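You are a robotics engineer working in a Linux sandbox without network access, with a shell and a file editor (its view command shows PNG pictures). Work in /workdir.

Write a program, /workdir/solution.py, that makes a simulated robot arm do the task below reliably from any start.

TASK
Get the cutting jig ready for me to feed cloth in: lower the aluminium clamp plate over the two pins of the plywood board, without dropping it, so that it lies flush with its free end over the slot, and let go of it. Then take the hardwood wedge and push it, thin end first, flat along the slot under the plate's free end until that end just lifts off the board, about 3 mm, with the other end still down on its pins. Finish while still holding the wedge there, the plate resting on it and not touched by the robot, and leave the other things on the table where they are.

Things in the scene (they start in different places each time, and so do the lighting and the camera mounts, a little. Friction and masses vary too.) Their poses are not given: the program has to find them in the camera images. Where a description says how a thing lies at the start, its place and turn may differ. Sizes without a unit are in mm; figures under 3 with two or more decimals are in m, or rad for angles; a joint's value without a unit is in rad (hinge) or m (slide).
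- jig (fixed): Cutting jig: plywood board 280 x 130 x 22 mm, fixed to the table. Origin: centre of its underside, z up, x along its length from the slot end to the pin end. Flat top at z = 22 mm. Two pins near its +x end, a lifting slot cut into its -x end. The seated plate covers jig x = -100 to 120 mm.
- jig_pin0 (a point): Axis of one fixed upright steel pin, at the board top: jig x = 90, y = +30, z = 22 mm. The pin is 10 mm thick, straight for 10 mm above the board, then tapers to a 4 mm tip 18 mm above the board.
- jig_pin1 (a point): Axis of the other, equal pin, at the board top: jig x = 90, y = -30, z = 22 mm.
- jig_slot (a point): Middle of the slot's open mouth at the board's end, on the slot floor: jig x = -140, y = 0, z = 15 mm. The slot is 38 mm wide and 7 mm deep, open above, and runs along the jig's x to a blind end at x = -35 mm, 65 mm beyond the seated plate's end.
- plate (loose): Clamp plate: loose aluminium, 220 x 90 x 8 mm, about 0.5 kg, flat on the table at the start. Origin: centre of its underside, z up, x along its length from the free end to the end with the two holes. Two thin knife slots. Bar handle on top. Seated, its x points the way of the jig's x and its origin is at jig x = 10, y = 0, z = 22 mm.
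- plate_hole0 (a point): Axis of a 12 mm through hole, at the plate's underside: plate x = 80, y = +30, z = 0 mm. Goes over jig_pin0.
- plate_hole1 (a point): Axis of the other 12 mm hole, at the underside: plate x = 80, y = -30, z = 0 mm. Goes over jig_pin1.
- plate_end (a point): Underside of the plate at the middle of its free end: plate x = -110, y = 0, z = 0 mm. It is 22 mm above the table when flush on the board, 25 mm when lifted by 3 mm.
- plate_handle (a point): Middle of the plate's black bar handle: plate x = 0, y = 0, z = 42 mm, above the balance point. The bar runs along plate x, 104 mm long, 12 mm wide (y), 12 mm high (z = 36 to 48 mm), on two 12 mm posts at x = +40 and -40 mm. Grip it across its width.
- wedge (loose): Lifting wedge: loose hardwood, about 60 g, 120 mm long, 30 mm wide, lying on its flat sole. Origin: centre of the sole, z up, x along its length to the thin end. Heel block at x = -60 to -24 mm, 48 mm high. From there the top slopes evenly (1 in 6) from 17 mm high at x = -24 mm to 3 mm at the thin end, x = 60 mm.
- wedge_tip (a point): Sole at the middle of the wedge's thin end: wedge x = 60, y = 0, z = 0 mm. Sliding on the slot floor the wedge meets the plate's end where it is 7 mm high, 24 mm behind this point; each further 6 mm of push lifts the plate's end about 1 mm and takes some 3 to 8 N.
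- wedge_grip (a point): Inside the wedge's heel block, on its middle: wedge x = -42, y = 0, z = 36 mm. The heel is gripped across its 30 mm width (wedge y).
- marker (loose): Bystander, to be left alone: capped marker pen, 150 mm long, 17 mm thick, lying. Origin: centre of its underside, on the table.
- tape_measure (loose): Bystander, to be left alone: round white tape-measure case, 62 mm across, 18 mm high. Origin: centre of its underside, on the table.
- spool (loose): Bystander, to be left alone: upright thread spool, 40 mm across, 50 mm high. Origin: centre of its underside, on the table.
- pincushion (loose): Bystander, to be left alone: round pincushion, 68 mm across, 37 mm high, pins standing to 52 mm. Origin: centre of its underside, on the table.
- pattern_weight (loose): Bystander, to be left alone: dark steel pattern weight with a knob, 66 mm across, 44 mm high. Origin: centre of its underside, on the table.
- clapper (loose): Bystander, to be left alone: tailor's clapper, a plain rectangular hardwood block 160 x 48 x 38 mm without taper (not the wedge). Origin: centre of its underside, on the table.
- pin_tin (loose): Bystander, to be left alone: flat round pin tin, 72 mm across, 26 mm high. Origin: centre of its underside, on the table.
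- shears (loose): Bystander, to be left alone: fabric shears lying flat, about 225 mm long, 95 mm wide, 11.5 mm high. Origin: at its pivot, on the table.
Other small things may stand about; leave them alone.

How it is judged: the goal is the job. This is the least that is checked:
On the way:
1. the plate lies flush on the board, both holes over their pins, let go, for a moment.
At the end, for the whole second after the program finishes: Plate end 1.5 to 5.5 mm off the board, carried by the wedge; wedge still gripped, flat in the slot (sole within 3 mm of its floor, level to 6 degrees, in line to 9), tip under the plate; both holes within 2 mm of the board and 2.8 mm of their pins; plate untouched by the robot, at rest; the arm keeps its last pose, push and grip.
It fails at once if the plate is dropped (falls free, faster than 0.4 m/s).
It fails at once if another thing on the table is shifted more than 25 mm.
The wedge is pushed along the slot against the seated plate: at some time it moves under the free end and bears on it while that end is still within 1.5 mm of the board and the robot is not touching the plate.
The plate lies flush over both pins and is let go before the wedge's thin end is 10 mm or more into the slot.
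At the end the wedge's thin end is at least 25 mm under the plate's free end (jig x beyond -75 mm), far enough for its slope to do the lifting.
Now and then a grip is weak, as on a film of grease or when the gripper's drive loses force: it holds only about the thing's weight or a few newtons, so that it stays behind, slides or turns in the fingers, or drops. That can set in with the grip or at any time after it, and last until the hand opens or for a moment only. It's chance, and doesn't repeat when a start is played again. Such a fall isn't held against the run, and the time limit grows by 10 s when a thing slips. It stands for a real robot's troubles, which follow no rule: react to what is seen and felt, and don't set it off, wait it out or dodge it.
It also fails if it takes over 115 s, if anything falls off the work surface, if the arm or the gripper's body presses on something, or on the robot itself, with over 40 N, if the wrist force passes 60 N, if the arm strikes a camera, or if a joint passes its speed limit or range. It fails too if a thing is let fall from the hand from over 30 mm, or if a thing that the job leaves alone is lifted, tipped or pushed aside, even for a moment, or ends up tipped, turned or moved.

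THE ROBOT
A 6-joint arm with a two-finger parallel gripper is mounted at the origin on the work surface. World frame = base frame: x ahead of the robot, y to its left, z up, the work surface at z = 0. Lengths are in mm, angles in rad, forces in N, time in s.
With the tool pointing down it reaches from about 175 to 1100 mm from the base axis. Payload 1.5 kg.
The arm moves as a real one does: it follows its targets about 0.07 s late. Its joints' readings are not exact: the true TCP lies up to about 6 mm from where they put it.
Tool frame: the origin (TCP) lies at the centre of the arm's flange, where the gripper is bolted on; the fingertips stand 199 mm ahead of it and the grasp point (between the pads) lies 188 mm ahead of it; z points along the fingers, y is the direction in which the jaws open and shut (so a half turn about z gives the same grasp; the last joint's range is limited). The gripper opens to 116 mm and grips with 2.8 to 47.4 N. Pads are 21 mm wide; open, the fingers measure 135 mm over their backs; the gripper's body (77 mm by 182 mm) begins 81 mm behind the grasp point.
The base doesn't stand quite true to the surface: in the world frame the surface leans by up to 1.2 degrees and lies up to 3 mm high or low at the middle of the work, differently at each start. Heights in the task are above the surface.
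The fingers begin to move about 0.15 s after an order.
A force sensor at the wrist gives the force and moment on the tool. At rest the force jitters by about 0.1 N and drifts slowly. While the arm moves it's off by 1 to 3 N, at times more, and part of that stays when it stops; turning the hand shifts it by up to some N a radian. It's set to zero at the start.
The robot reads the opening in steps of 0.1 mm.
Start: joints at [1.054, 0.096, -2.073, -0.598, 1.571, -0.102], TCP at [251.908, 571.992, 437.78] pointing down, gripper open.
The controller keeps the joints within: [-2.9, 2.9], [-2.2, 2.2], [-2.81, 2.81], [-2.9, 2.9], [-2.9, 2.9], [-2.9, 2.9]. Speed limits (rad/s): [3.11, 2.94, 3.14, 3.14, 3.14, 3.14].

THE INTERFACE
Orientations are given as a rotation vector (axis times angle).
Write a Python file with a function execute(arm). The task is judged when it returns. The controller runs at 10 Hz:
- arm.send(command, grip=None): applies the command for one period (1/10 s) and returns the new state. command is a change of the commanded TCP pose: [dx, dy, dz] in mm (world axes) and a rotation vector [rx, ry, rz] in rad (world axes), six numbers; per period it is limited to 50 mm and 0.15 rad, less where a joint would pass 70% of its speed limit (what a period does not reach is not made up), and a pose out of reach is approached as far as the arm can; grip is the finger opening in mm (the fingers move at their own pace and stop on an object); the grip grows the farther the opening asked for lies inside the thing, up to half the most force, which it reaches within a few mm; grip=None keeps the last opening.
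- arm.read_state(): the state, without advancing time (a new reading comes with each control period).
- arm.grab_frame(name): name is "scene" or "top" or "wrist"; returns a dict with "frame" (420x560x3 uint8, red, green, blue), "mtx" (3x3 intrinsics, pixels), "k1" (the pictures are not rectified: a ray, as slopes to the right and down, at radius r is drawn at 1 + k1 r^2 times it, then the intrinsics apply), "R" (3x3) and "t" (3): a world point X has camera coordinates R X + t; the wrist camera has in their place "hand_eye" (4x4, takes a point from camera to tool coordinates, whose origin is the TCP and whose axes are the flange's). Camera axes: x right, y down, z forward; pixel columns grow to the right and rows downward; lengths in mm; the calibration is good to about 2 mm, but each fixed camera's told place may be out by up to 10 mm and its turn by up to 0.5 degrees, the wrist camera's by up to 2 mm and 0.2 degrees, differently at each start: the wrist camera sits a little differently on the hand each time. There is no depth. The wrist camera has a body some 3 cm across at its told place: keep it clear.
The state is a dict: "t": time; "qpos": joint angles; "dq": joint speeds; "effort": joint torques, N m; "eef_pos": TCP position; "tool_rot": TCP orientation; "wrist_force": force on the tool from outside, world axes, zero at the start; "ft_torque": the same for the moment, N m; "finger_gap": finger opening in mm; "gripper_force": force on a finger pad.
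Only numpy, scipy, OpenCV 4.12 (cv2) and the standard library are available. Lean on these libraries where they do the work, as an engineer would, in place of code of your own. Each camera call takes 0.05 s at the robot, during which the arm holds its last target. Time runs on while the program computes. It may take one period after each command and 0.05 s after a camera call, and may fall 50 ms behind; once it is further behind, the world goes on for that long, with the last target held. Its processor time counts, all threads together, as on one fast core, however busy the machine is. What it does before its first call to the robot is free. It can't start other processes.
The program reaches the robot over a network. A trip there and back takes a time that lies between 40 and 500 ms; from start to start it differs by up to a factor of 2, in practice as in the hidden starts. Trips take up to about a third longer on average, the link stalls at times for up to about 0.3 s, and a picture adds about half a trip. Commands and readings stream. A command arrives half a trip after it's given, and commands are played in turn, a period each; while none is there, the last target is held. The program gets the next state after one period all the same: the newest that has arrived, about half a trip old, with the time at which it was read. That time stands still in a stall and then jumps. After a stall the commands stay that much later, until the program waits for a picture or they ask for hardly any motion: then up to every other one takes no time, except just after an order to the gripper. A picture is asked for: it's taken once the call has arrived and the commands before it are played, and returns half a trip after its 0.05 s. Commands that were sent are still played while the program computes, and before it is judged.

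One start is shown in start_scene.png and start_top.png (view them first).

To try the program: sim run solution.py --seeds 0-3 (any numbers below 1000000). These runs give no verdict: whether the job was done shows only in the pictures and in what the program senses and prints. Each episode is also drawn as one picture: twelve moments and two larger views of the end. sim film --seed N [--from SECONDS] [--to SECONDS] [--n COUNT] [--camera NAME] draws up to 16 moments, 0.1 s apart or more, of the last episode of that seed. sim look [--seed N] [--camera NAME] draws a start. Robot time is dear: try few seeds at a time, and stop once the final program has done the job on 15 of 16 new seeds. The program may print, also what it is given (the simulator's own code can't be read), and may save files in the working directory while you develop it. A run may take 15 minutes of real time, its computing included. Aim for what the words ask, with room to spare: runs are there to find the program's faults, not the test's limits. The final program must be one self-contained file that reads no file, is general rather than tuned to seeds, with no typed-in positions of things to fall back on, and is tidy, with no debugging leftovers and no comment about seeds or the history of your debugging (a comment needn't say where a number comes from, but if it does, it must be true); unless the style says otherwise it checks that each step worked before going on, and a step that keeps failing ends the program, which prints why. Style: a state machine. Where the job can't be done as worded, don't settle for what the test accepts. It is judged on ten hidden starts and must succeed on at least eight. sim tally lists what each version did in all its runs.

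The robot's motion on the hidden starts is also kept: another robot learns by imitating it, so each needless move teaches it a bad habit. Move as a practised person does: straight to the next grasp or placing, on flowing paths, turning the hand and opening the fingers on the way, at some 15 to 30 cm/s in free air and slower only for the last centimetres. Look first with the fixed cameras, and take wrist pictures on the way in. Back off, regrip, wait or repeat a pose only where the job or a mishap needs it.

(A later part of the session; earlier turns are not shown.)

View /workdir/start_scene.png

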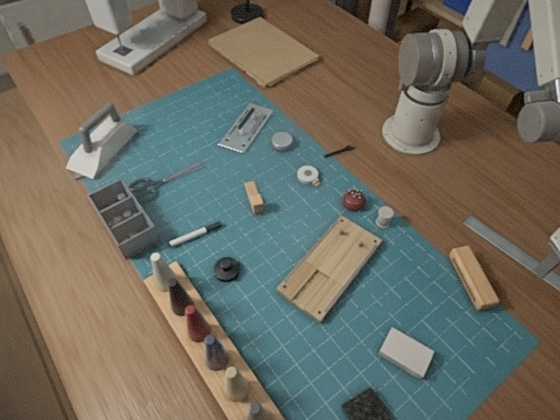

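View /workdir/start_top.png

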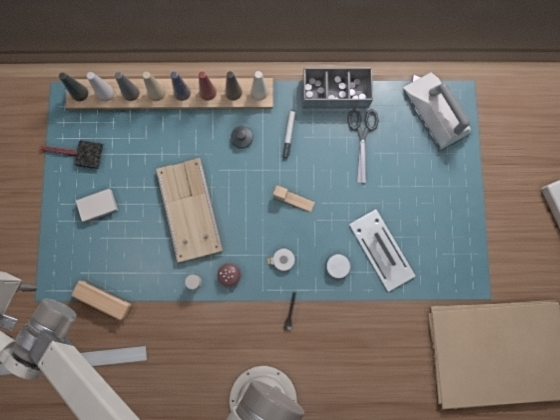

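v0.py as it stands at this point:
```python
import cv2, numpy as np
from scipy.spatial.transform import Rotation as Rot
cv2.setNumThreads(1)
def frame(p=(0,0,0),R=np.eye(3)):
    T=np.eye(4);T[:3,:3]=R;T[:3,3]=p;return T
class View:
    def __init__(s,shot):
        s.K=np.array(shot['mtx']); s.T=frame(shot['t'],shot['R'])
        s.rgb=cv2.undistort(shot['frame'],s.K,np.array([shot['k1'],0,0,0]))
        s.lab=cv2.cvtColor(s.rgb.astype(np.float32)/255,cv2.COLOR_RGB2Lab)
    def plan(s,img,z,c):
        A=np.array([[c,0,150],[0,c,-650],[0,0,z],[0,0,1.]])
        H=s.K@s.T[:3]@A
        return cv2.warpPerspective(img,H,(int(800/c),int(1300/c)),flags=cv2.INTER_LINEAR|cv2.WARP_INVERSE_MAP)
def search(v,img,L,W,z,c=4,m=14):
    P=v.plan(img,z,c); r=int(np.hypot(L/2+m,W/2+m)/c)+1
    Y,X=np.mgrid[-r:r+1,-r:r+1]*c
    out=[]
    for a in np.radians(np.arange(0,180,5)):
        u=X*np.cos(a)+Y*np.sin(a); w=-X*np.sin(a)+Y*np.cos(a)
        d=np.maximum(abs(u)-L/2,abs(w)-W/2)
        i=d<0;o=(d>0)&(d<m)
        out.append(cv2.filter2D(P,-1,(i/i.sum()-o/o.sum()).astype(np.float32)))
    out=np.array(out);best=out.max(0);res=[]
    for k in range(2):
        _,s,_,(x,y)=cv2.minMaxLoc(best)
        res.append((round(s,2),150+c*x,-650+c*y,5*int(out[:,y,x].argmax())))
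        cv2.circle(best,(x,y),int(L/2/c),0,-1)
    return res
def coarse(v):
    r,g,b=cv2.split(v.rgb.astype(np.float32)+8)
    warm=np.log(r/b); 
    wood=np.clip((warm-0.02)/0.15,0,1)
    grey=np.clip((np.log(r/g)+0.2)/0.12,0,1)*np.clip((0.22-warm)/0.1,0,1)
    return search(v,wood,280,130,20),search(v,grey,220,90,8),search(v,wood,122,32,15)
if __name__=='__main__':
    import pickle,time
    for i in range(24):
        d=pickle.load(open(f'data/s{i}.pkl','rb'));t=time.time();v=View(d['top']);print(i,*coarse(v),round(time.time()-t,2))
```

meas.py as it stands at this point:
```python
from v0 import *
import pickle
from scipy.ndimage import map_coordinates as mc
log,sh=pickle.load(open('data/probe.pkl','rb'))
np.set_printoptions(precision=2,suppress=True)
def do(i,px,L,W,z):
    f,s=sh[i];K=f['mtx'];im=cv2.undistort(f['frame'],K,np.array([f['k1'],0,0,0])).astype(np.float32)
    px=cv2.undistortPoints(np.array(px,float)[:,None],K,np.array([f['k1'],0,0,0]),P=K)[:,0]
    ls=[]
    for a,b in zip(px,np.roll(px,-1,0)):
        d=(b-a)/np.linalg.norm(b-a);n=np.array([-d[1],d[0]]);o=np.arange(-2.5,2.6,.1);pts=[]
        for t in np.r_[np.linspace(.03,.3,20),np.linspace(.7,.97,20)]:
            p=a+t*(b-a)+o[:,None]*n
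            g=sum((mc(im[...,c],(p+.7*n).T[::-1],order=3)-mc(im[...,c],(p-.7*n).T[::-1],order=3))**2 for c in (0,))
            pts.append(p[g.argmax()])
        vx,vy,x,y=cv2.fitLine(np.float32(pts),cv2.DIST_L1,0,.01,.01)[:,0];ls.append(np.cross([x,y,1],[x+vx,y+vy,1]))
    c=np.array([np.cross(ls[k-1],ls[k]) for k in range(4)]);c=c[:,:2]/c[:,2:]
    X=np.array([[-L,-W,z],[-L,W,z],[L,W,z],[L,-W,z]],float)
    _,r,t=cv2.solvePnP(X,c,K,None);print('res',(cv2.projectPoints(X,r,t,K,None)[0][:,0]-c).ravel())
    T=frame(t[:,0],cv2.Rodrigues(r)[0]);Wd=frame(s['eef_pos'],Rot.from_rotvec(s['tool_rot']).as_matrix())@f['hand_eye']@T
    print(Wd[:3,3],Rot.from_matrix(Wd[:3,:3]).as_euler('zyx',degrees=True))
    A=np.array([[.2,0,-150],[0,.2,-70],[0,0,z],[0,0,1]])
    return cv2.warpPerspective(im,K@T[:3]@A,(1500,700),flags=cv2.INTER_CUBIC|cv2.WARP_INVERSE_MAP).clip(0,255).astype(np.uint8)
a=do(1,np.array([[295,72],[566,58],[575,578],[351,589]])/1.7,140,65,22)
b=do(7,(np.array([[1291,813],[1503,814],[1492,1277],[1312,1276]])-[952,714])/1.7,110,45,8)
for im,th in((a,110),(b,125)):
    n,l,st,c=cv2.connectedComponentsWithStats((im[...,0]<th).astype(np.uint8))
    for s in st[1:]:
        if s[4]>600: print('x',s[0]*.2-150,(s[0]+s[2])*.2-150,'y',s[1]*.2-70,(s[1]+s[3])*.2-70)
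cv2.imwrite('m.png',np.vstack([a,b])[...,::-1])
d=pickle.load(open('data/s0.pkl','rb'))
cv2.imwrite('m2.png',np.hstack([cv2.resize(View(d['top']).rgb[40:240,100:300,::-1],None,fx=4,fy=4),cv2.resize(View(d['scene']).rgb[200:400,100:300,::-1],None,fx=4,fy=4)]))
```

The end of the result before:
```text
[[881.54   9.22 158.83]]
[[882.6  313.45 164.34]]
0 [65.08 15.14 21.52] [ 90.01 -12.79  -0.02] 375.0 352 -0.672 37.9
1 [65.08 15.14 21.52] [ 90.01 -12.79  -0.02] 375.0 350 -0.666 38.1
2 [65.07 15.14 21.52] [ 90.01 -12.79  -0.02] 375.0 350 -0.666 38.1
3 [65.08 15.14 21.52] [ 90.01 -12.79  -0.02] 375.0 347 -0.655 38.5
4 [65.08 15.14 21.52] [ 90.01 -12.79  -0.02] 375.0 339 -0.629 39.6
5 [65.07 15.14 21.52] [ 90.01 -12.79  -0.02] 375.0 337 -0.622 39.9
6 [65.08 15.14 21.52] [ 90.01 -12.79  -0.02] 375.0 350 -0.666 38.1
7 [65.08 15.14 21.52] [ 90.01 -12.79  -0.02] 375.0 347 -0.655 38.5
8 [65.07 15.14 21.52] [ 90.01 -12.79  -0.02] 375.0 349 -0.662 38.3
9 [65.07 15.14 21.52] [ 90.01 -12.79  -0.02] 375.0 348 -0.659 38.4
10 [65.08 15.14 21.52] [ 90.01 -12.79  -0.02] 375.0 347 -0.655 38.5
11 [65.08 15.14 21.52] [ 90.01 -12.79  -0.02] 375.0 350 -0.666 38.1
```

```bash
cd /workdir; cat > p1.py <<'E'
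"""Seat the clamp plate on the cutting jig, then lift its free end with the wedge.

The fixed cameras find the three things roughly.  Wrist pictures taken on the way in
give their full poses by fitting edge models, and the wrist force tells when they touch.
Lengths are in mm, angles in rad, forces in N.  Poses are 4x4 matrices.
"""
from collections import namedtuple
from itertools import product

import cv2
import numpy as np
from numpy.linalg import inv, norm
from scipy.spatial import ConvexHull
from scipy.spatial.transform import Rotation

cv2.setNumThreads(1)
DEG = np.pi / 180


# ---------------------------------------------------------------- geometry

def pose(position=(0, 0, 0), rotvec=(0, 0, 0)):
    T = np.eye(4)
    T[:3, :3] = Rotation.from_rotvec(np.array(rotvec, float)).as_matrix()
    T[:3, 3] = position
    return T


def turn(angle):
    return pose(rotvec=(0, 0, angle))


def raised(T, height):
    return pose((0, 0, height)) @ T


def apply(T, points):
    return np.asarray(points, float) @ T[:3, :3].T + T[:3, 3]


def rotvec_of(T):
    return Rotation.from_matrix(T[:3, :3]).as_rotvec()


def heading(T):
    return np.arctan2(T[1, 0], T[0, 0])


def lean(T):
    return np.arccos(np.clip(T[2, 2], -1, 1))


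def unit(v):
    return v / norm(v, axis=-1, keepdims=True)


def box(xs, ys, zs):
    return ConvexHull(list(product(xs, ys, zs)))


def disc(x, y, z, radius):
    a = np.linspace(0, 2 * np.pi, 12, endpoint=False)
    return np.c_[x + radius * np.cos(a), y + radius * np.sin(a), np.full(a.size, z)]


def rectangle(xs, ys, z):
    return np.array([(xs[i], ys[j], z) for i, j in ((0, 0), (1, 0), (1, 1), (0, 1))], float)


def hidden_by(solid, points, eye, margin):
    """Which points have the convex solid, grown by margin, between them and the eye."""
    normals, offsets = solid.equations[:, :3], solid.equations[:, 3] - margin
    start = points @ normals.T + offsets
    rate = (eye - points) @ normals.T + 1e-9
    crossing = -start / rate
    enter = np.where(rate < 0, crossing, 0).max(axis=1).clip(min=0)
    leave = np.where(rate > 0, crossing, 1).min(axis=1)
    return enter < leave


# ---------------------------------------------------------------- models of the things

class Thing:
    """Convex solids with dark marks on them, and the edges by which a camera can place them."""

    EDGE_STEP = 3.0
    RIDGE, RIM, PAINT = range(3)

    def __init__(self, name, size, wooden, solids, cutouts=(), spots=(), dark=(), grip=None, width=None):
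        self.name, self.size, self.wooden, self.solids = name, size, wooden, solids
        self.marks = [*cutouts, *spots, *dark]
        self.grip, self.width = grip, width
        rows = [row for solid in solids for row in self._ridges(solid)]
        for outlines, kind in ((cutouts, self.RIM), (spots, self.PAINT)):
            for outline in outlines:
                for a, b in zip(outline, np.roll(outline, -1, axis=0)):
                    wall = unit(np.cross((0, 0, 1), b - a))
                    rows += self._samples(a, b, (0, 0, 1), wall, kind)
        self.points, self.tangents, self.face_a, self.face_b, self.kinds = map(np.array, zip(*rows))

    def _samples(self, a, b, face_a, face_b, kind):
        n = max(1, int(norm(b - a) / self.EDGE_STEP))
        return [(a + (b - a) * (i + 0.5) / n, unit(b - a), face_a, face_b, kind) for i in range(n)]

    def _ridges(self, solid):
        """Samples along a solid's edges, except where it joins another solid."""
        others = [s.equations for s in self.solids if s is not solid]
        normals = solid.equations[:, :3]
        for i, neighbours in enumerate(solid.neighbors):
            for j in neighbours:
                if i < j and normals[i] @ normals[j] < 0.99:
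                    a, b = solid.points[np.intersect1d(solid.simplices[i], solid.simplices[j])]
                    for row in self._samples(a, b, normals[i], normals[j], self.RIDGE):
                        if all((e @ np.r_[row[0], 1]).max() > 0.6 for e in others):
                            yield row

    def edges_seen_from(self, eye):
        """Which edge samples show as a clean edge from an eye given in the thing's frame."""
        sight = unit(eye - self.points)
        facing = np.c_[(sight * self.face_a).sum(axis=1), (sight * self.face_b).sum(axis=1)]
        least, most = facing.min(axis=1), facing.max(axis=1)
        seen = (least < 0) & (most >= 0)
        seen |= (self.kinds == self.RIDGE) & (least > 0.2)
        seen |= self.kinds == self.PAINT
        for solid in self.solids:
            seen &= ~hidden_by(solid, self.points, eye, -0.2)
        return seen

    def hand_on(self, side):
        """The hand's pose in the thing's frame; side is 0 or pi, the two ways round."""
        return pose(self.grip) @ turn(side) @ pose(rotvec=(np.pi, 0, 0))


BOARD_TOP, SLOT_FLOOR, PIN_HEIGHT = 22.0, 15.0, 18.0

JIG = Thing(
    "jig", (280, 130, 20), True,
    solids=[box((-140, 140), (-65, 65), (0, SLOT_FLOOR)),
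            box((-35, 140), (-65, 65), (SLOT_FLOOR, BOARD_TOP)),
            box((-140, -35), (19, 65), (SLOT_FLOOR, BOARD_TOP)),
            box((-140, -35), (-65, -19), (SLOT_FLOOR, BOARD_TOP))],
    spots=[disc(x, y, BOARD_TOP + 0.3, 3.8) for x in (-125, 125) for y in (-52, 52)],
    dark=[np.r_[disc(90, y, BOARD_TOP, 5), disc(90, y, BOARD_TOP + 12, 5)] for y in (-30, 30)])

HANDLE = box((-51.8, 51.8), (-6, 6), (37, 47))
PLATE = Thing(
    "plate", (220, 90, 8), False,
    solids=[box((-110, 110), (-45, 45), (0, 8)), HANDLE],
    cutouts=[disc(80, y, 8, 6.3) for y in (-30, 30)]
    + [rectangle((-76.5, 56.5), (y - 3.3, y + 3.3), 8) for y in (-34, 34)],
    dark=[HANDLE.points], grip=(0, 0, 35), width=12)

WEDGE = Thing(
    "wedge", (120, 30, 15), True,
    solids=[box((-59.8, -24.2), (-15, 15), (0, 47.2)),
            ConvexHull([(x, y, z) for x, top in ((-24, 17), (60, 3)) for y in (-15, 15) for z in (0, top)])],
    grip=(-40, 0, 33), width=30)


# ---------------------------------------------------------------- vision

Fit = namedtuple("Fit", "pose share count")   # share and count of the visible edge samples that match


class View:
    """An undistorted picture and the pose of the camera that took it."""

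    def __init__(self, shot, camera):
        self.K = np.array(shot["mtx"], float)
        self.camera, self.eye = camera, camera[:3, 3]
        self.P = self.K @ inv(camera)[:3]
        self.rgb = cv2.undistort(shot["frame"], self.K, np.array([shot["k1"], 0, 0, 0]))

    def project(self, points):
        h = apply(self.P, points)
        return h[..., :2] / h[..., 2:]

    def at_height(self, pixel, z):
        ray = inv(self.P[:, :3]) @ np.r_[pixel, 1]
        return self.eye + ray * (z - self.eye[2]) / ray[2]


class FixedView(View):
    """A fixed camera's picture, sorted by colour into mat, wood and bare metal."""

    CELL = 4.0
    CORNER, CELLS = np.array([150.0, -680.0]), (180, 340)   # the plan: the table ahead of the arm

    def __init__(self, shot):
        super().__init__(shot, inv(np.r_[np.c_[shot["R"], shot["t"]], [[0, 0, 0, 1]]]))
        r, g, b = cv2.split(cv2.GaussianBlur(self.rgb.astype(np.float32), (0, 0), 0.6))
        self.grey = (r + g + b) / 3
        self.mat = np.clip(((g + b) / 2 - r - 6) / 16, 0, 1)
        self.wood = np.clip((r - b - 10) / 15, 0, 1)
        self.metal = (1 - self.mat) * np.clip((32 - r + b) / 12, 0, 1)

    def plan(self, image, z):
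        """The image as a map of the plane at height z: columns along x, rows along y."""
        cell_to_world = [[self.CELL, 0, self.CORNER[0]], [0, self.CELL, self.CORNER[1]], [0, 0, z], [0, 0, 1]]
        return cv2.warpPerspective(image, self.P @ cell_to_world, self.CELLS,
                                   flags=cv2.INTER_LINEAR | cv2.WARP_INVERSE_MAP)

    def footprint(self, thing, angle):
        """Plan kernel: how far each cell lies outside the thing's rectangle."""
        n = int((norm(thing.size[:2]) / 2 + 40) / self.CELL)
        y, x = np.mgrid[-n:n + 1, -n:n + 1] * self.CELL
        along, across = x * np.cos(angle) + y * np.sin(angle), y * np.cos(angle) - x * np.sin(angle)
        return np.maximum(abs(along) - thing.size[0] / 2, abs(across) - thing.size[1] / 2)

    def candidates(self, thing, count=3):
        """Poses, up to a half turn, of the patches most like the thing in colour and size."""
        plan = self.plan(self.wood if thing.wooden else self.metal, thing.size[2])
        angles = np.arange(0, 180, 6) * DEG
        scores = []
        for angle in angles:
            distance = self.footprint(thing, angle)
            inside, around = distance < 0, (distance > 0) & (distance < 14)
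            kernel = np.float32(inside / inside.sum() - around / around.sum())
            scores.append(cv2.filter2D(plan, -1, kernel, borderType=cv2.BORDER_REPLICATE))
        best = np.max(scores, axis=0)
        for _ in range(count):
            column, row = cv2.minMaxLoc(best)[3]
            angle = angles[np.argmax([score[row, column] for score in scores])]
            yield pose((*(self.CORNER + self.CELL * np.array([column, row])), 0)) @ turn(angle)
            cv2.circle(best, (column, row), int(thing.size[0] / 2 / self.CELL), -1, cv2.FILLED)

    def match(self, thing, T, slack=10):
        """Correlate a sketch of the thing with the picture near T; returns score and shifted pose."""
        outline = self.project(apply(T, np.vstack([s.points for s in thing.solids])))
        corner = np.floor(outline.min(axis=0)) - 5
        size = (np.ceil(outline.max(axis=0)) + 6 - corner).astype(int)

        def sketch(shapes, zoom=4):
            canvas = np.zeros(size[::-1] * zoom, np.float32)
            for shape in shapes:
                pixels = (self.project(apply(T, shape)) - corner + 0.5) * zoom
                cv2.fillConvexPoly(canvas, cv2.convexHull(pixels.astype(np.int32)), 1)
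            return cv2.resize(canvas, tuple(size), interpolation=cv2.INTER_AREA)

        def window(image):
            return cv2.getRectSubPix(image, tuple(size + 2 * slack), tuple(corner + (size - 1) / 2))

        body = sketch([s.points for s in thing.solids])
        score = cv2.matchTemplate(window(self.wood if thing.wooden else self.metal), body, cv2.TM_CCOEFF_NORMED)
        if thing.marks:
            dark = cv2.morphologyEx(window(self.grey), cv2.MORPH_BLACKHAT, np.ones((7, 7)))
            score = (score + cv2.matchTemplate(dark, sketch(thing.marks), cv2.TM_CCOEFF_NORMED)) / 2
        _, best, _, place = cv2.minMaxLoc(score)
        moved = T.copy()
        moved[:3, 3] = self.at_height(self.project(T[:3, 3]) + place - slack, T[2, 3])
        return best, moved


def find(thing, top, scene):
    """Score and rough pose of a thing lying on the table, from both fixed cameras."""
    found = []
    for candidate, flip in product(top.candidates(thing), (0, np.pi)):
        score, T = max((top.match(thing, candidate @ turn(flip + a * DEG), 5) for a in (-2, 0, 2)),
                       key=lambda m: m[0])
        found.append(((score + scene.match(thing, T)[0]) / 2, T))
    return max(found, key=lambda m: m[0])


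class WristView(View):
    """A wrist picture, in which things are placed by their edges."""

    LAST_ROW = 328      # the gripper's body fills the picture below this row
    DIRECTIONS = 8

    def __init__(self, shot, tcp, gap):
        super().__init__(shot, tcp @ np.array(shot["hand_eye"]))
        self.hand = tcp @ TCP_TO_HAND
        self.gripper = []
        for s in (-1, 1):
            self.gripper.append((box((-11, 11), (s * gap / 2, s * (gap / 2 + 10)), (100, 199)), tcp))
            self.gripper.append((box((-18, 18), (s * (gap / 2 - 10), s * (gap / 2 + 50)), (80, 112)), tcp))
        r, g, b = cv2.split(self.rgb.astype(np.float32))
        self.colour = cv2.merge([(r + g + b) / 3, 1.2 * (r - b), 1.2 * (r - g)])

    def edges(self, thing, T, covers):
        """The visible edge samples: model points, pixels and unit normals in the picture."""
        seen = thing.edges_seen_from(apply(inv(T), self.eye))
        world = apply(T, thing.points)
        for solid, at in self.gripper + [(s, at) for other, at in covers for s in other.solids]:
            seen &= ~hidden_by(solid, apply(inv(at), world), apply(inv(at), self.eye), 2.0)
        pixels = self.project(world)
        seen &= ((pixels > 6) & (pixels < (self.rgb.shape[1] - 7, self.LAST_ROW))).all(axis=1)
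        along = unit(self.project(apply(T, thing.points + thing.tangents)) - pixels)
        return thing.points[seen], pixels[seen], (along[:, ::-1] * (-1, 1))[seen]

    def edge_maps(self, border):
        """Saturated edge strength across each of several directions, thin lines left out."""
        smooth = cv2.GaussianBlur(cv2.medianBlur(self.colour, 5), (0, 0), 1.5)
        dx, dy = (cv2.Sobel(smooth, -1, *order, scale=1 / 8) for order in ((1, 0), (0, 1)))
        maps = []
        for a in np.arange(self.DIRECTIONS) * np.pi / self.DIRECTIONS:
            slope = cv2.addWeighted(dx, np.cos(a), dy, np.sin(a), 0)
            power = cv2.transform(slope * slope, np.ones((1, 3)))
            maps.append(np.pad(power / (power + 60), border))
        return maps

    def search(self, thing, guesses, reach, covers=()):
        """The guess, shifted by up to reach pixels, that lies best on the picture's edges."""
        maps, span = self.edge_maps(reach), 2 * reach + 1
        best, winner = 0, guesses[0]
        for T in guesses:
            _, pixels, normals = self.edges(thing, T, covers)
            directions = np.arctan2(normals[:, 1], normals[:, 0]) / np.pi * self.DIRECTIONS
            votes = np.zeros((span, span), np.float32)
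            for u, v, k in np.rint(np.c_[pixels, directions]).astype(int).tolist():
                votes += maps[k % self.DIRECTIONS][v:v + span, u:u + span]
            _, score, _, place = cv2.minMaxLoc(votes / (len(pixels) + 10))
            if score > best:
                best, winner = score, T.copy()
                winner[:3, 3] = self.at_height(self.project(T[:3, 3]) + place - reach, T[2, 3])
        return winner

    def edge_offsets(self, pixels, normals, reach):
        """Distance along each normal to the likeliest edge, and whether there is one."""
        step = 0.5
        s = np.arange(-reach - 1.5, reach + 1.75, step)
        grid = np.float32(pixels[:, None] + s[:, None] * normals[:, None])
        sideways = np.float32(normals[:, None, ::-1] * (-1, 1))
        profile = sum(cv2.remap(self.colour, grid + k * sideways, None, cv2.INTER_LINEAR) for k in (-1, 0, 1)) / 3
        contrast = norm(profile[:, 4:] - profile[:, :-4], axis=2)
        before, here, after, s = contrast[:, :-2], contrast[:, 1:-1], contrast[:, 2:], s[3:-3]
        merit = here * ((here >= before) & (here > after)) * np.exp(-(s / reach) ** 2)
        peak = np.arange(len(pixels)), merit.argmax(axis=1)
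        bend = np.maximum(2 * here[peak] - before[peak] - after[peak], 1e-3)
        between = np.clip((after[peak] - before[peak]) / (2 * bend), -1, 1)
        return s[peak[1]] + step * between, merit[peak] > 10

    def fit(self, thing, guess, shift, twist, covers=(), reach=5, pivot=(0, 0, 0)):
        """Refine a pose on the edges.  shift (mm) and twist (degrees) say how far off the
        guess may be, along and about the thing's own axes through the pivot."""
        spread = np.r_[np.broadcast_to(shift, 3), np.broadcast_to(twist, 3) * DEG]
        before, after = guess @ pose(pivot), inv(pose(pivot))

        def at(x):
            return before @ pose(*np.split(x * spread, 2)) @ after

        x = np.zeros(6)
        for r in (reach, reach, 3, 2, 2):
            points, pixels, normals = self.edges(thing, at(x), covers)
            if len(points) < 12:
                return Fit(guess, 0.0, 0)
            offsets, valid = self.edge_offsets(pixels, normals, r)
            J = np.array([((self.project(apply(at(x + d), points)) - pixels) * normals).sum(axis=1)
                          for d in np.eye(6) * 1e-3]).T / 1e-3
            change = np.zeros(6)
            for scale in (r, r / 2, r / 3, r / 4):
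                weighted = J.T * valid / (1 + ((offsets - J @ change) / scale) ** 2)
                change = np.linalg.solve(weighted @ J + np.eye(6), weighted @ offsets - x)
            x += change
        matched = valid & (abs(offsets - J @ change) < 1.0)
        return Fit(at(x), matched.mean(), matched.sum())


E
cat > t1.py <<'E'
exec(open('p1.py').read()); TCP_TO_HAND=pose((0,0,188))
import pickle,time
np.set_printoptions(precision=2,suppress=True,linewidth=200)
tiles=[]
for i in range(24):
    d=pickle.load(open(f'data/s{i}.pkl','rb'));t=time.time();top,sc=FixedView(d['top']),FixedView(d['scene'])
    out=[];im=top.rgb.copy()
    for th in (JIG,PLATE,WEDGE):
        f=[]
        for c,flip in product(top.candidates(th),(0,np.pi)):
            s,T=max((top.match(th,c@turn(flip+a*DEG),5) for a in (-2,0,2)),key=lambda m:m[0]);f.append(((s+sc.match(th,T)[0])/2,T))
        k=np.argmax([a for a,_ in f]);T=f[k][1]
        out.append(np.array([f[k][0],f[k^1][0],max(a for j,(a,_) in enumerate(f) if j//2!=k//2)]))
        a,b=top.project(apply(T,[[0,0,10],[70,0,10]])).astype(int);cv2.arrowedLine(im,a,b,(255,0,0),1)
        if i==0: th.T=T
    print(i,*out,round(time.time()-t,2));tiles.append(im[120:320,130:470,::-1])
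cv2.imwrite('m.png',cv2.resize(np.vstack([np.hstack(tiles[i:i+4]) for i in range(0,24,4)]),None,fx=1.4,fy=1.4))
log,sh=pickle.load(open('data/probe.pkl','rb'));tiles=[]
for (f,s),th in zip(sh,[JIG]*4+[WEDGE]*2+[PLATE]*4):
    t=time.time();v=WristView(f,pose(s['eef_pos'],s['tool_rot']),s['finger_gap'])
    T=v.search(th,[th.T@turn(a*DEG) for a in range(-6,7,2)],40);t1=time.time()
    F=v.fit(th,T,8,(1,1,3));print(th.name,F.pose[:3,3],F.pose[:2,2]/DEG,heading(F.pose)/DEG,F[1:],t1-t,time.time()-t1)
    im=cv2.resize(v.rgb,None,fx=3,fy=3,interpolation=cv2.INTER_CUBIC)
    for p in v.edges(th,F.pose,())[1]: cv2.circle(im,np.rint(p*3+1).astype(int),1,(255,0,0),-1)
    tiles.append(im[:1050,450:1100,::-1])
cv2.imwrite('m2.png',np.hstack([tiles[1],tiles[5],tiles[7]]))
E
OPENBLAS_NUM_THREADS=1 python3 t1.py
```

View /workdir/m.png

View /workdir/m2.png

```text
0 [0.59 0.51 0.28] [0.85 0.81 0.41] [0.89 0.76 0.55] 0.43
1 [0.64 0.53 0.17] [0.84 0.8  0.41] [0.87 0.71 0.48] 0.39
2 [0.56 0.49 0.29] [0.85 0.81 0.36] [0.94 0.85 0.53] 0.36
3 [0.6  0.51 0.3 ] [0.85 0.79 0.39] [0.93 0.76 0.55] 0.34
4 [0.6  0.51 0.16] [0.78 0.74 0.39] [0.9  0.78 0.5 ] 0.34
5 [0.61 0.52 0.27] [0.84 0.79 0.4 ] [0.88 0.74 0.55] 0.35
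6 [0.61 0.51 0.29] [0.76 0.71 0.31] [0.9  0.77 0.54] 0.38
7 [0.64 0.54 0.31] [0.87 0.82 0.39] [0.93 0.78 0.51] 0.39
8 [0.61 0.52 0.3 ] [0.89 0.85 0.4 ] [0.91 0.79 0.53] 0.38
9 [0.6  0.52 0.26] [0.82 0.77 0.4 ] [0.91 0.82 0.54] 0.37
10 [0.62 0.53 0.15] [0.88 0.83 0.39] [0.9  0.76 0.54] 0.37
11 [0.57 0.49 0.21] [0.86 0.78 0.43] [0.92 0.79 0.5 ] 0.35
12 [0.59 0.54 0.26] [0.88 0.83 0.37] [0.86 0.76 0.54] 0.39
13 [0.59 0.5  0.32] [0.79 0.76 0.36] [0.89 0.76 0.54] 0.37
14 [0.6  0.52 0.32] [0.81 0.76 0.38] [0.86 0.72 0.53] 0.37
15 [0.59 0.51 0.28] [0.83 0.79 0.39] [0.89 0.84 0.53] 0.38
16 [0.6  0.52 0.27] [0.84 0.77 0.49] [0.88 0.76 0.5 ] 0.37
17 [0.59 0.5  0.29] [0.83 0.8  0.38] [0.85 0.71 0.53] 0.35
18 [0.67 0.53 0.31] [0.8  0.76 0.39] [0.85 0.72 0.54] 0.36
19 [0.61 0.51 0.29] [0.83 0.78 0.41] [0.9  0.8  0.54] 0.34
20 [0.56 0.48 0.15] [0.86 0.82 0.38] [0.9  0.77 0.4 ] 0.33
21 [0.66 0.54 0.25] [0.83 0.77 0.34] [0.89 0.76 0.54] 0.32
22 [0.65 0.54 0.28] [0.82 0.77 0.39] [0.89 0.79 0.53] 0.32
23 [0.64 0.53 0.16] [0.84 0.8  0.41] [0.86 0.79 0.57] 0.32
jig [490.25 255.61   9.55] [-0.83 -0.71] -177.34189037129377 (np.float64(1.0), np.int64(260)) 0.03409576416015625 0.01007080078125
jig [487.25 255.51   8.49] [-0.68 -0.63] -177.1118076490086 (np.float64(1.0), np.int64(251)) 0.03609204292297363 0.010425567626953125
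jig [486.03 254.17   0.1 ] [-1.98 -1.55] -176.82784092935407 (np.float64(0.8792270531400966), np.int64(182)) 0.0307767391204834 0.01009821891784668
jig [487.76 254.28   4.48] [-0.47 -0.35] -177.16305348532632 (np.float64(0.8670212765957447), np.int64(163)) 0.030822038650512695 0.009956836700439453
wedge [ 515.64 -115.86    0.12] [ 0.99 -0.67] 111.23302573464345 (np.float64(0.9022556390977443), np.int64(120)) 0.026143312454223633 0.005363941192626953
wedge [ 514.65 -114.15    0.26] [ 1.1  -0.85] 110.75290329354301 (np.float64(0.9022556390977443), np.int64(120)) 0.02599191665649414 0.0055713653564453125
plate [ 470.43 -331.48    2.79] [-0.21 -0.73] -140.62541627209015 (np.float64(0.943342776203966), np.int64(333)) 0.032674312591552734 0.010512590408325195
plate [ 470.68 -330.4     2.81] [-0.25 -0.74] -140.09014982659843 (np.float64(0.9436619718309859), np.int64(335)) 0.035276174545288086 0.011744499206542969
plate [ 470.02 -329.98    0.1 ] [-0.14 -0.74] -140.0806166479455 (np.float64(0.8463855421686747), np.int64(281)) 0.03254055976867676 0.010611772537231445
plate [ 470.34 -330.07    2.28] [-0.17 -0.77] -140.09719078536395 (np.float64(0.8633540372670807), np.int64(278)) 0.03156638145446777 0.010738849639892578
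```

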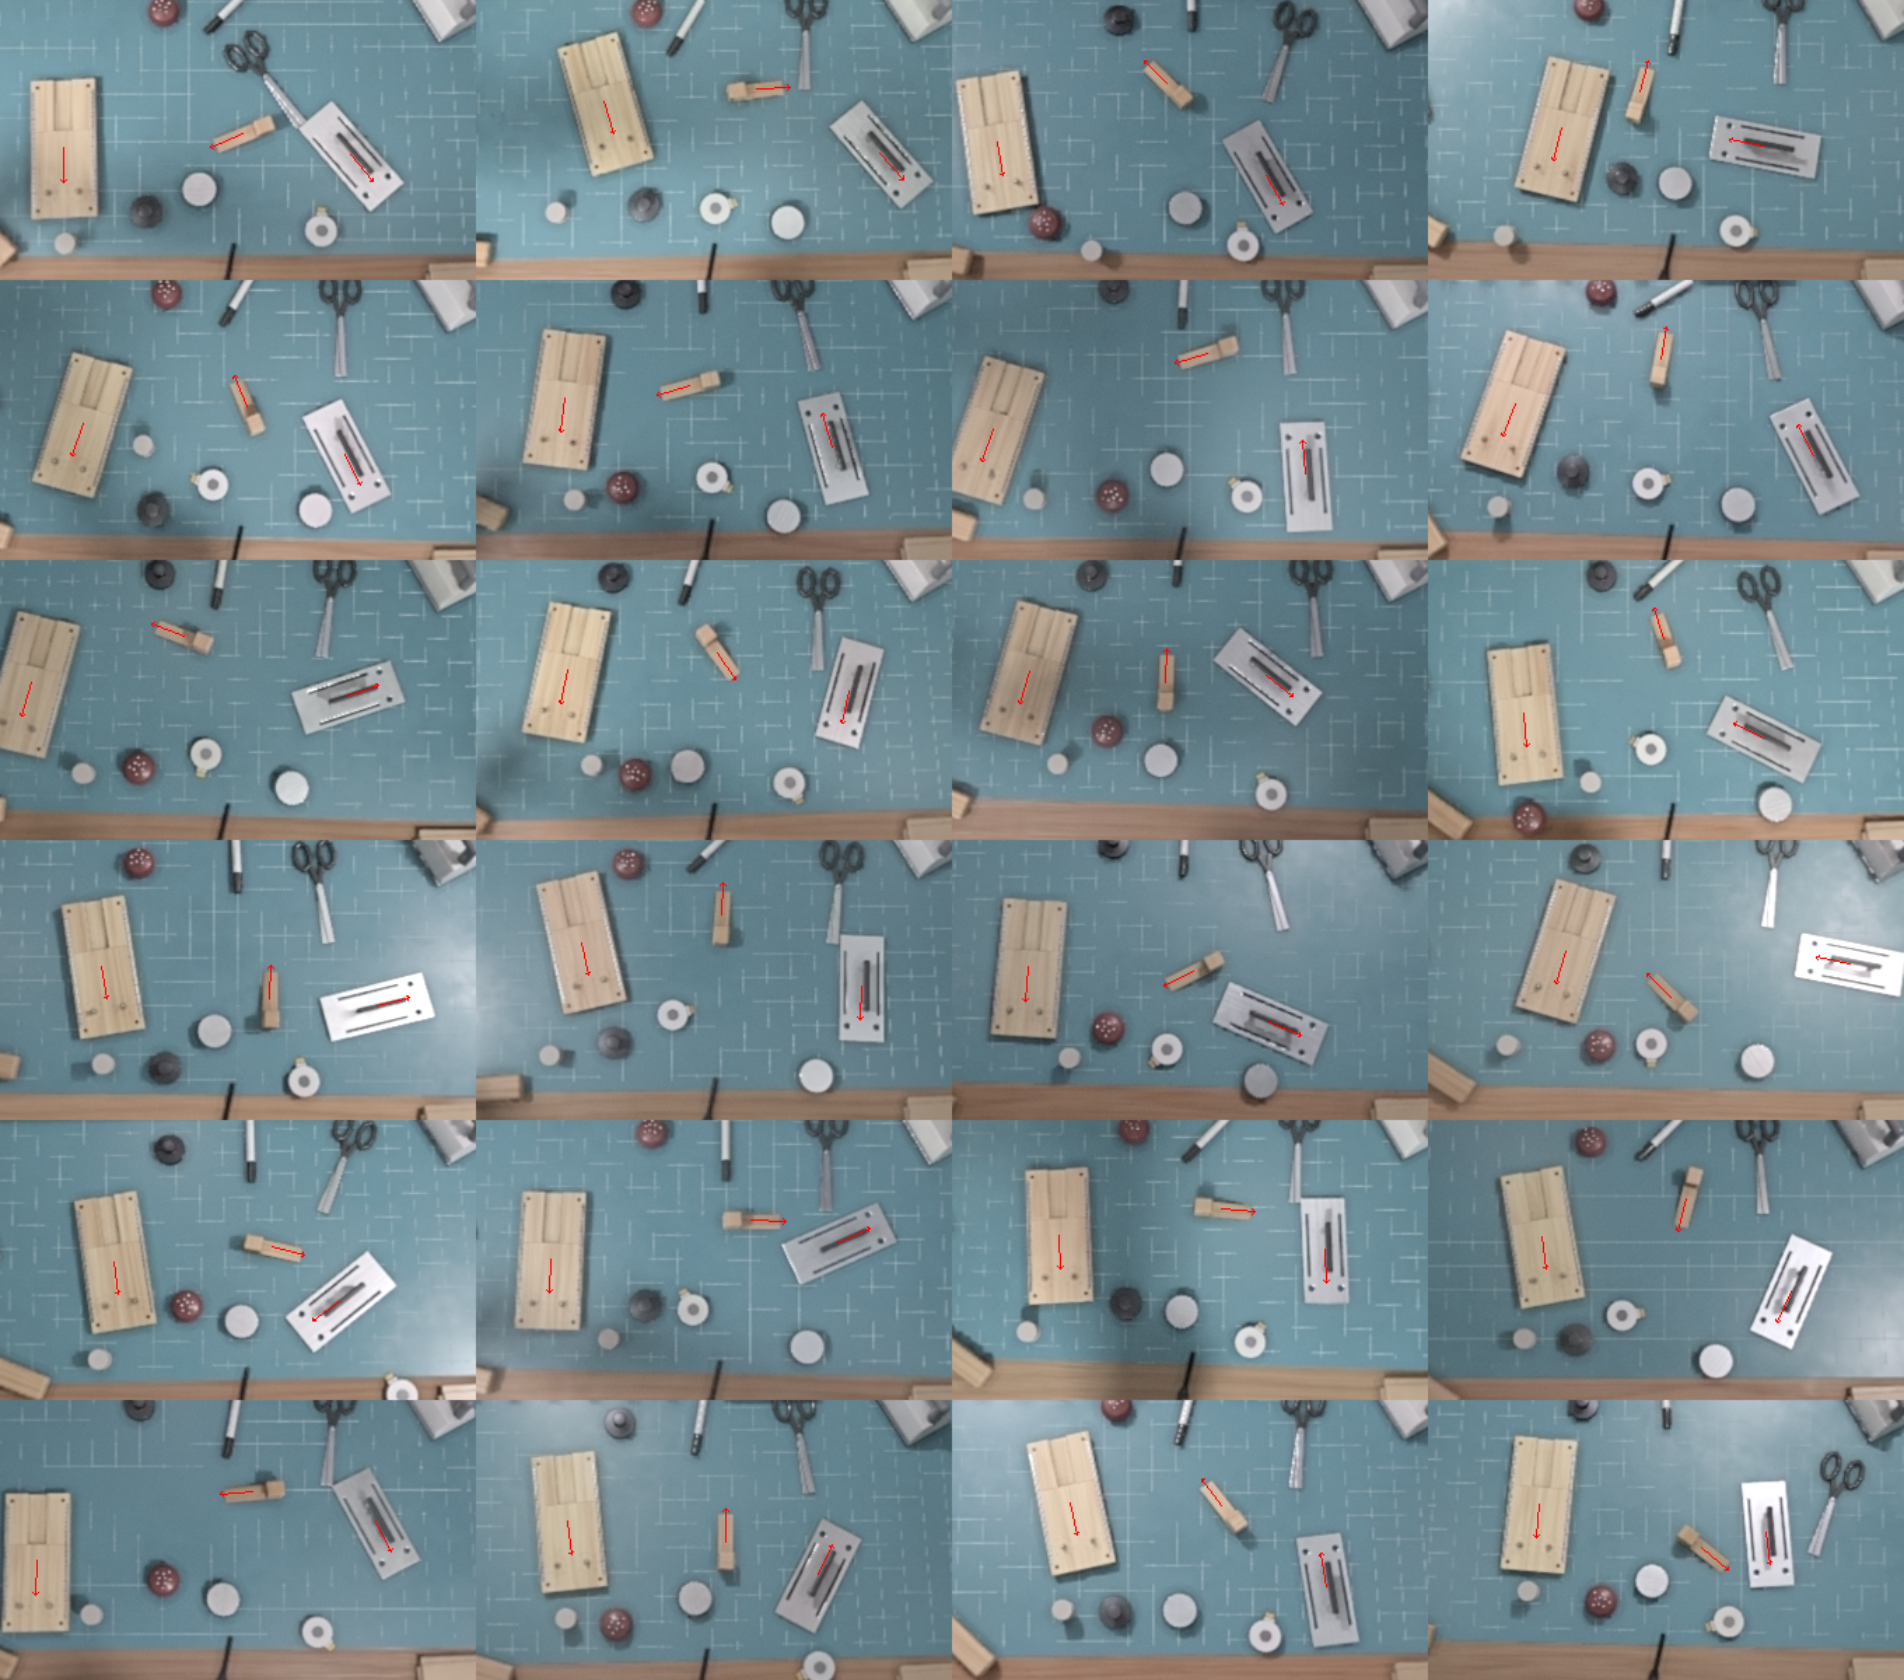

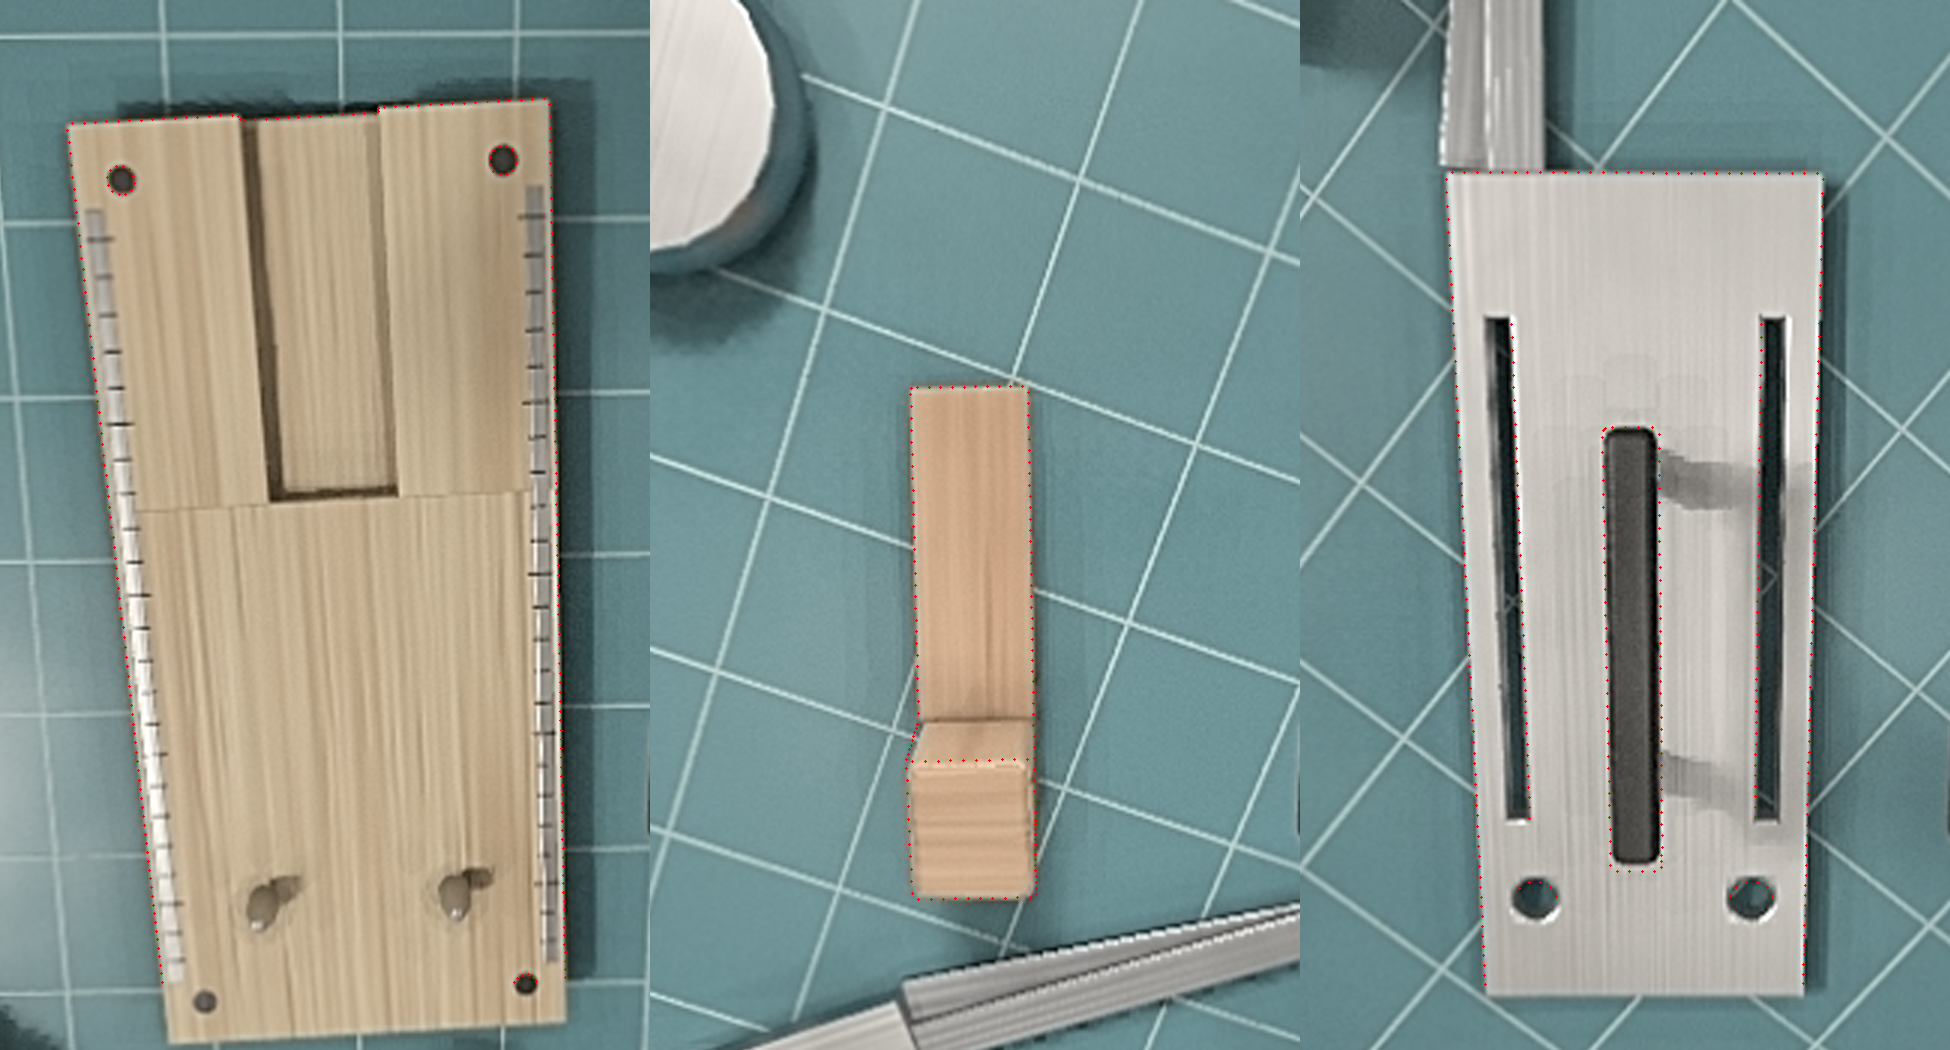

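```bash
cd /workdir; cat > dbg.py <<'E'
def groups(v,th,T,covers=()):
    pts,px,n=v.edges(th,T,covers);o,ok=v.edge_offsets(px,n,3);G={}
    for p,q,nn,oo,k in zip(pts,px,n,o,ok):
        i=np.argmin(norm(th.points-p,axis=1));t=th.tangents[i];ax=0 if abs(t[1])>abs(t[0]) else 1
        if abs(t[2])>.9 or abs(t).max()<.98: continue
        s=(v.project(apply(T,p+np.eye(3)[ax]))-q)@nn
        G.setdefault(('xy'[ax],round(p[ax],1),round(p[2]) if abs(t[2])<.01 else -1),[]).append(oo/s if k else np.nan)
    return ' '.join(f'{k[0]}{k[1]}/{k[2]}:{np.nanmedian(x):+.2f}({np.nanstd(x):.1f},{len(x)})' for k,x in sorted(G.items()))
def overlay(v,items,z=2):
    im=cv2.resize(v.rgb,None,fx=z,fy=z,interpolation=cv2.INTER_CUBIC)
    for th,T,cov in items:
        for p in v.edges(th,T,cov)[1]: cv2.circle(im,np.rint(p*z+(z-1)/2).astype(int),1,{'jig':(255,0,0),'plate':(0,0,255),'wedge':(0,255,0)}[th.name],-1)
    return im[:int(360*z),:,::-1]
E
cat > t2.py <<'E'
exec(open('p1.py').read()); TCP_TO_HAND=pose((0,0,188));exec(open('dbg.py').read())
import pickle,time
np.set_printoptions(precision=2,suppress=True,linewidth=200)
d=pickle.load(open(f'data/s0.pkl','rb'));top,sc=FixedView(d['top']),FixedView(d['scene'])
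log,sh=pickle.load(open('data/probe.pkl','rb'));tiles=[]
for (f,s),th in list(zip(sh,[JIG]*4+[WEDGE]*2+[PLATE]*4))[1::2]:
    v=WristView(f,pose(s['eef_pos'],s['tool_rot']),s['finger_gap']);v.LAST_ROW=348
    T=v.search(th,[find(th,top,sc)[1]@turn(a*DEG) for a in range(-6,7,2)],40)
    for k in range(2):
        F=v.fit(th,T,8,(1,1,3));T=F.pose;print(th.name,F.pose[:3,3],F.pose[:2,2]/DEG,heading(F.pose)/DEG,F[1:]);print(groups(v,th,F.pose))
E
python3 t2.py
```

```text
jig [487.26 255.56   8.44] [-0.65 -0.88] -177.10488282493915 (np.float64(1.0), np.int64(324))
x-140.0/15:+0.02(0.1,13) x-140.0/22:+0.02(0.1,30) x140.0/22:+0.01(0.1,43) y-65.0/22:-0.02(0.1,93) y65.0/22:+0.00(0.1,93)
jig [487.25 255.57   8.46] [-0.67 -0.94] -177.10660038098425 (np.float64(1.0), np.int64(324))
x-140.0/15:+0.02(0.1,13) x-140.0/22:+0.02(0.1,30) x140.0/22:+0.03(0.1,43) y-65.0/22:-0.01(0.1,93) y65.0/22:-0.00(0.1,93)
jig [487.88 254.25   4.32] [-0.23 -0.2 ] -177.2227842884962 (np.float64(0.8743718592964824), np.int64(174))
x-140.0/15:-0.00(0.1,11) x-140.0/22:-0.04(0.1,12) y-65.0/22:-0.02(0.4,74) y65.0/22:+0.01(0.1,76)
jig [487.08 254.57   5.7 ] [-2.   -1.27] -176.83063457807037 (np.float64(0.868020304568528), np.int64(171))
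x-140.0/15:+0.29(0.1,9) x-140.0/22:-0.06(0.1,13) y-65.0/22:+0.01(0.6,74) y65.0/22:-0.04(0.1,75)
wedge [ 514.65 -114.15    0.26] [ 1.1  -0.85] 110.75290329354301 (np.float64(0.9022556390977443), np.int64(120))
x-59.8/47:+0.06(0.3,10) x-24.2/47:-0.13(0.3,10) x60.0/0:+0.15(0.2,10) y-15.0/0:-0.04(0.2,39) y15.0/-1:+0.07(0.1,28) y15.0/47:-0.07(0.3,11)
wedge [ 514.59 -114.08    0.02] [ 1.4  -1.42] 110.69654296174642 (np.float64(0.9097744360902256), np.int64(121))
x-59.8/47:+0.03(0.3,10) x-24.2/47:-0.06(0.4,10) x60.0/0:+0.02(0.2,10) y-15.0/0:-0.05(0.2,39) y15.0/-1:+0.07(0.1,28) y15.0/47:+0.01(0.3,11)
plate [ 470.75 -330.3     2.32] [-0.55 -0.99] -140.12141689041889 (np.float64(0.9612403100775194), np.int64(372))
x-110.0/8:+0.05(0.2,30) x-51.8/37:-0.01(0.3,4) x51.8/47:-1.69(0.4,4) x110.0/8:-0.22(0.2,30) y-45.0/8:-0.01(0.1,73) y-30.7/8:-0.36(0.1,44) y-6.0/47:+0.27(0.2,34) y6.0/37:-0.47(0.1,34) y30.7/8:+0.11(0.2,44) y45.0/8:+0.14(0.1,73)
plate [ 470.73 -330.31    2.35] [-0.61 -1.04] -140.12866450491822 (np.float64(0.9664082687338501), np.int64(374))
x-110.0/8:+0.04(0.2,30) x-51.8/37:-0.05(0.3,4) x51.8/47:-1.83(0.4,4) x110.0/8:+0.00(0.2,30) y-45.0/8:-0.01(0.1,73) y-30.7/8:-0.35(0.1,44) y-6.0/47:+0.27(0.2,34) y6.0/37:-0.46(0.1,34) y30.7/8:+0.10(0.2,44) y45.0/8:+0.15(0.1,73)
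plate [ 470.37 -330.05    2.21] [-0.16 -0.83] -140.08666156837452 (np.float64(0.8376811594202899), np.int64(289))
x-110.0/8:-0.02(0.1,30) x-51.8/37:+0.18(0.3,4) x51.8/47:-1.67(0.0,4) y-45.0/8:+0.07(0.1,66) y-30.7/8:-0.31(0.1,44) y-6.0/47:+0.24(0.2,34) y6.0/37:-0.76(0.1,34) y30.7/8:-0.02(0.3,44) y45.0/8:+0.08(0.1,67)
plate [ 470.37 -330.05    2.18] [-0.18 -0.89] -140.09119316785598 (np.float64(0.8376811594202899), np.int64(289))
x-110.0/8:-0.01(0.1,30) x-51.8/37:+0.05(0.4,4) x51.8/47:-1.67(0.0,4) y-45.0/8:+0.07(0.1,67) y-30.7/8:-0.31(0.1,44) y-6.0/47:+0.22(0.2,34) y6.0/37:-0.77(0.1,34) y30.7/8:-0.01(0.3,44) y45.0/8:+0.09(0.1,67)
```

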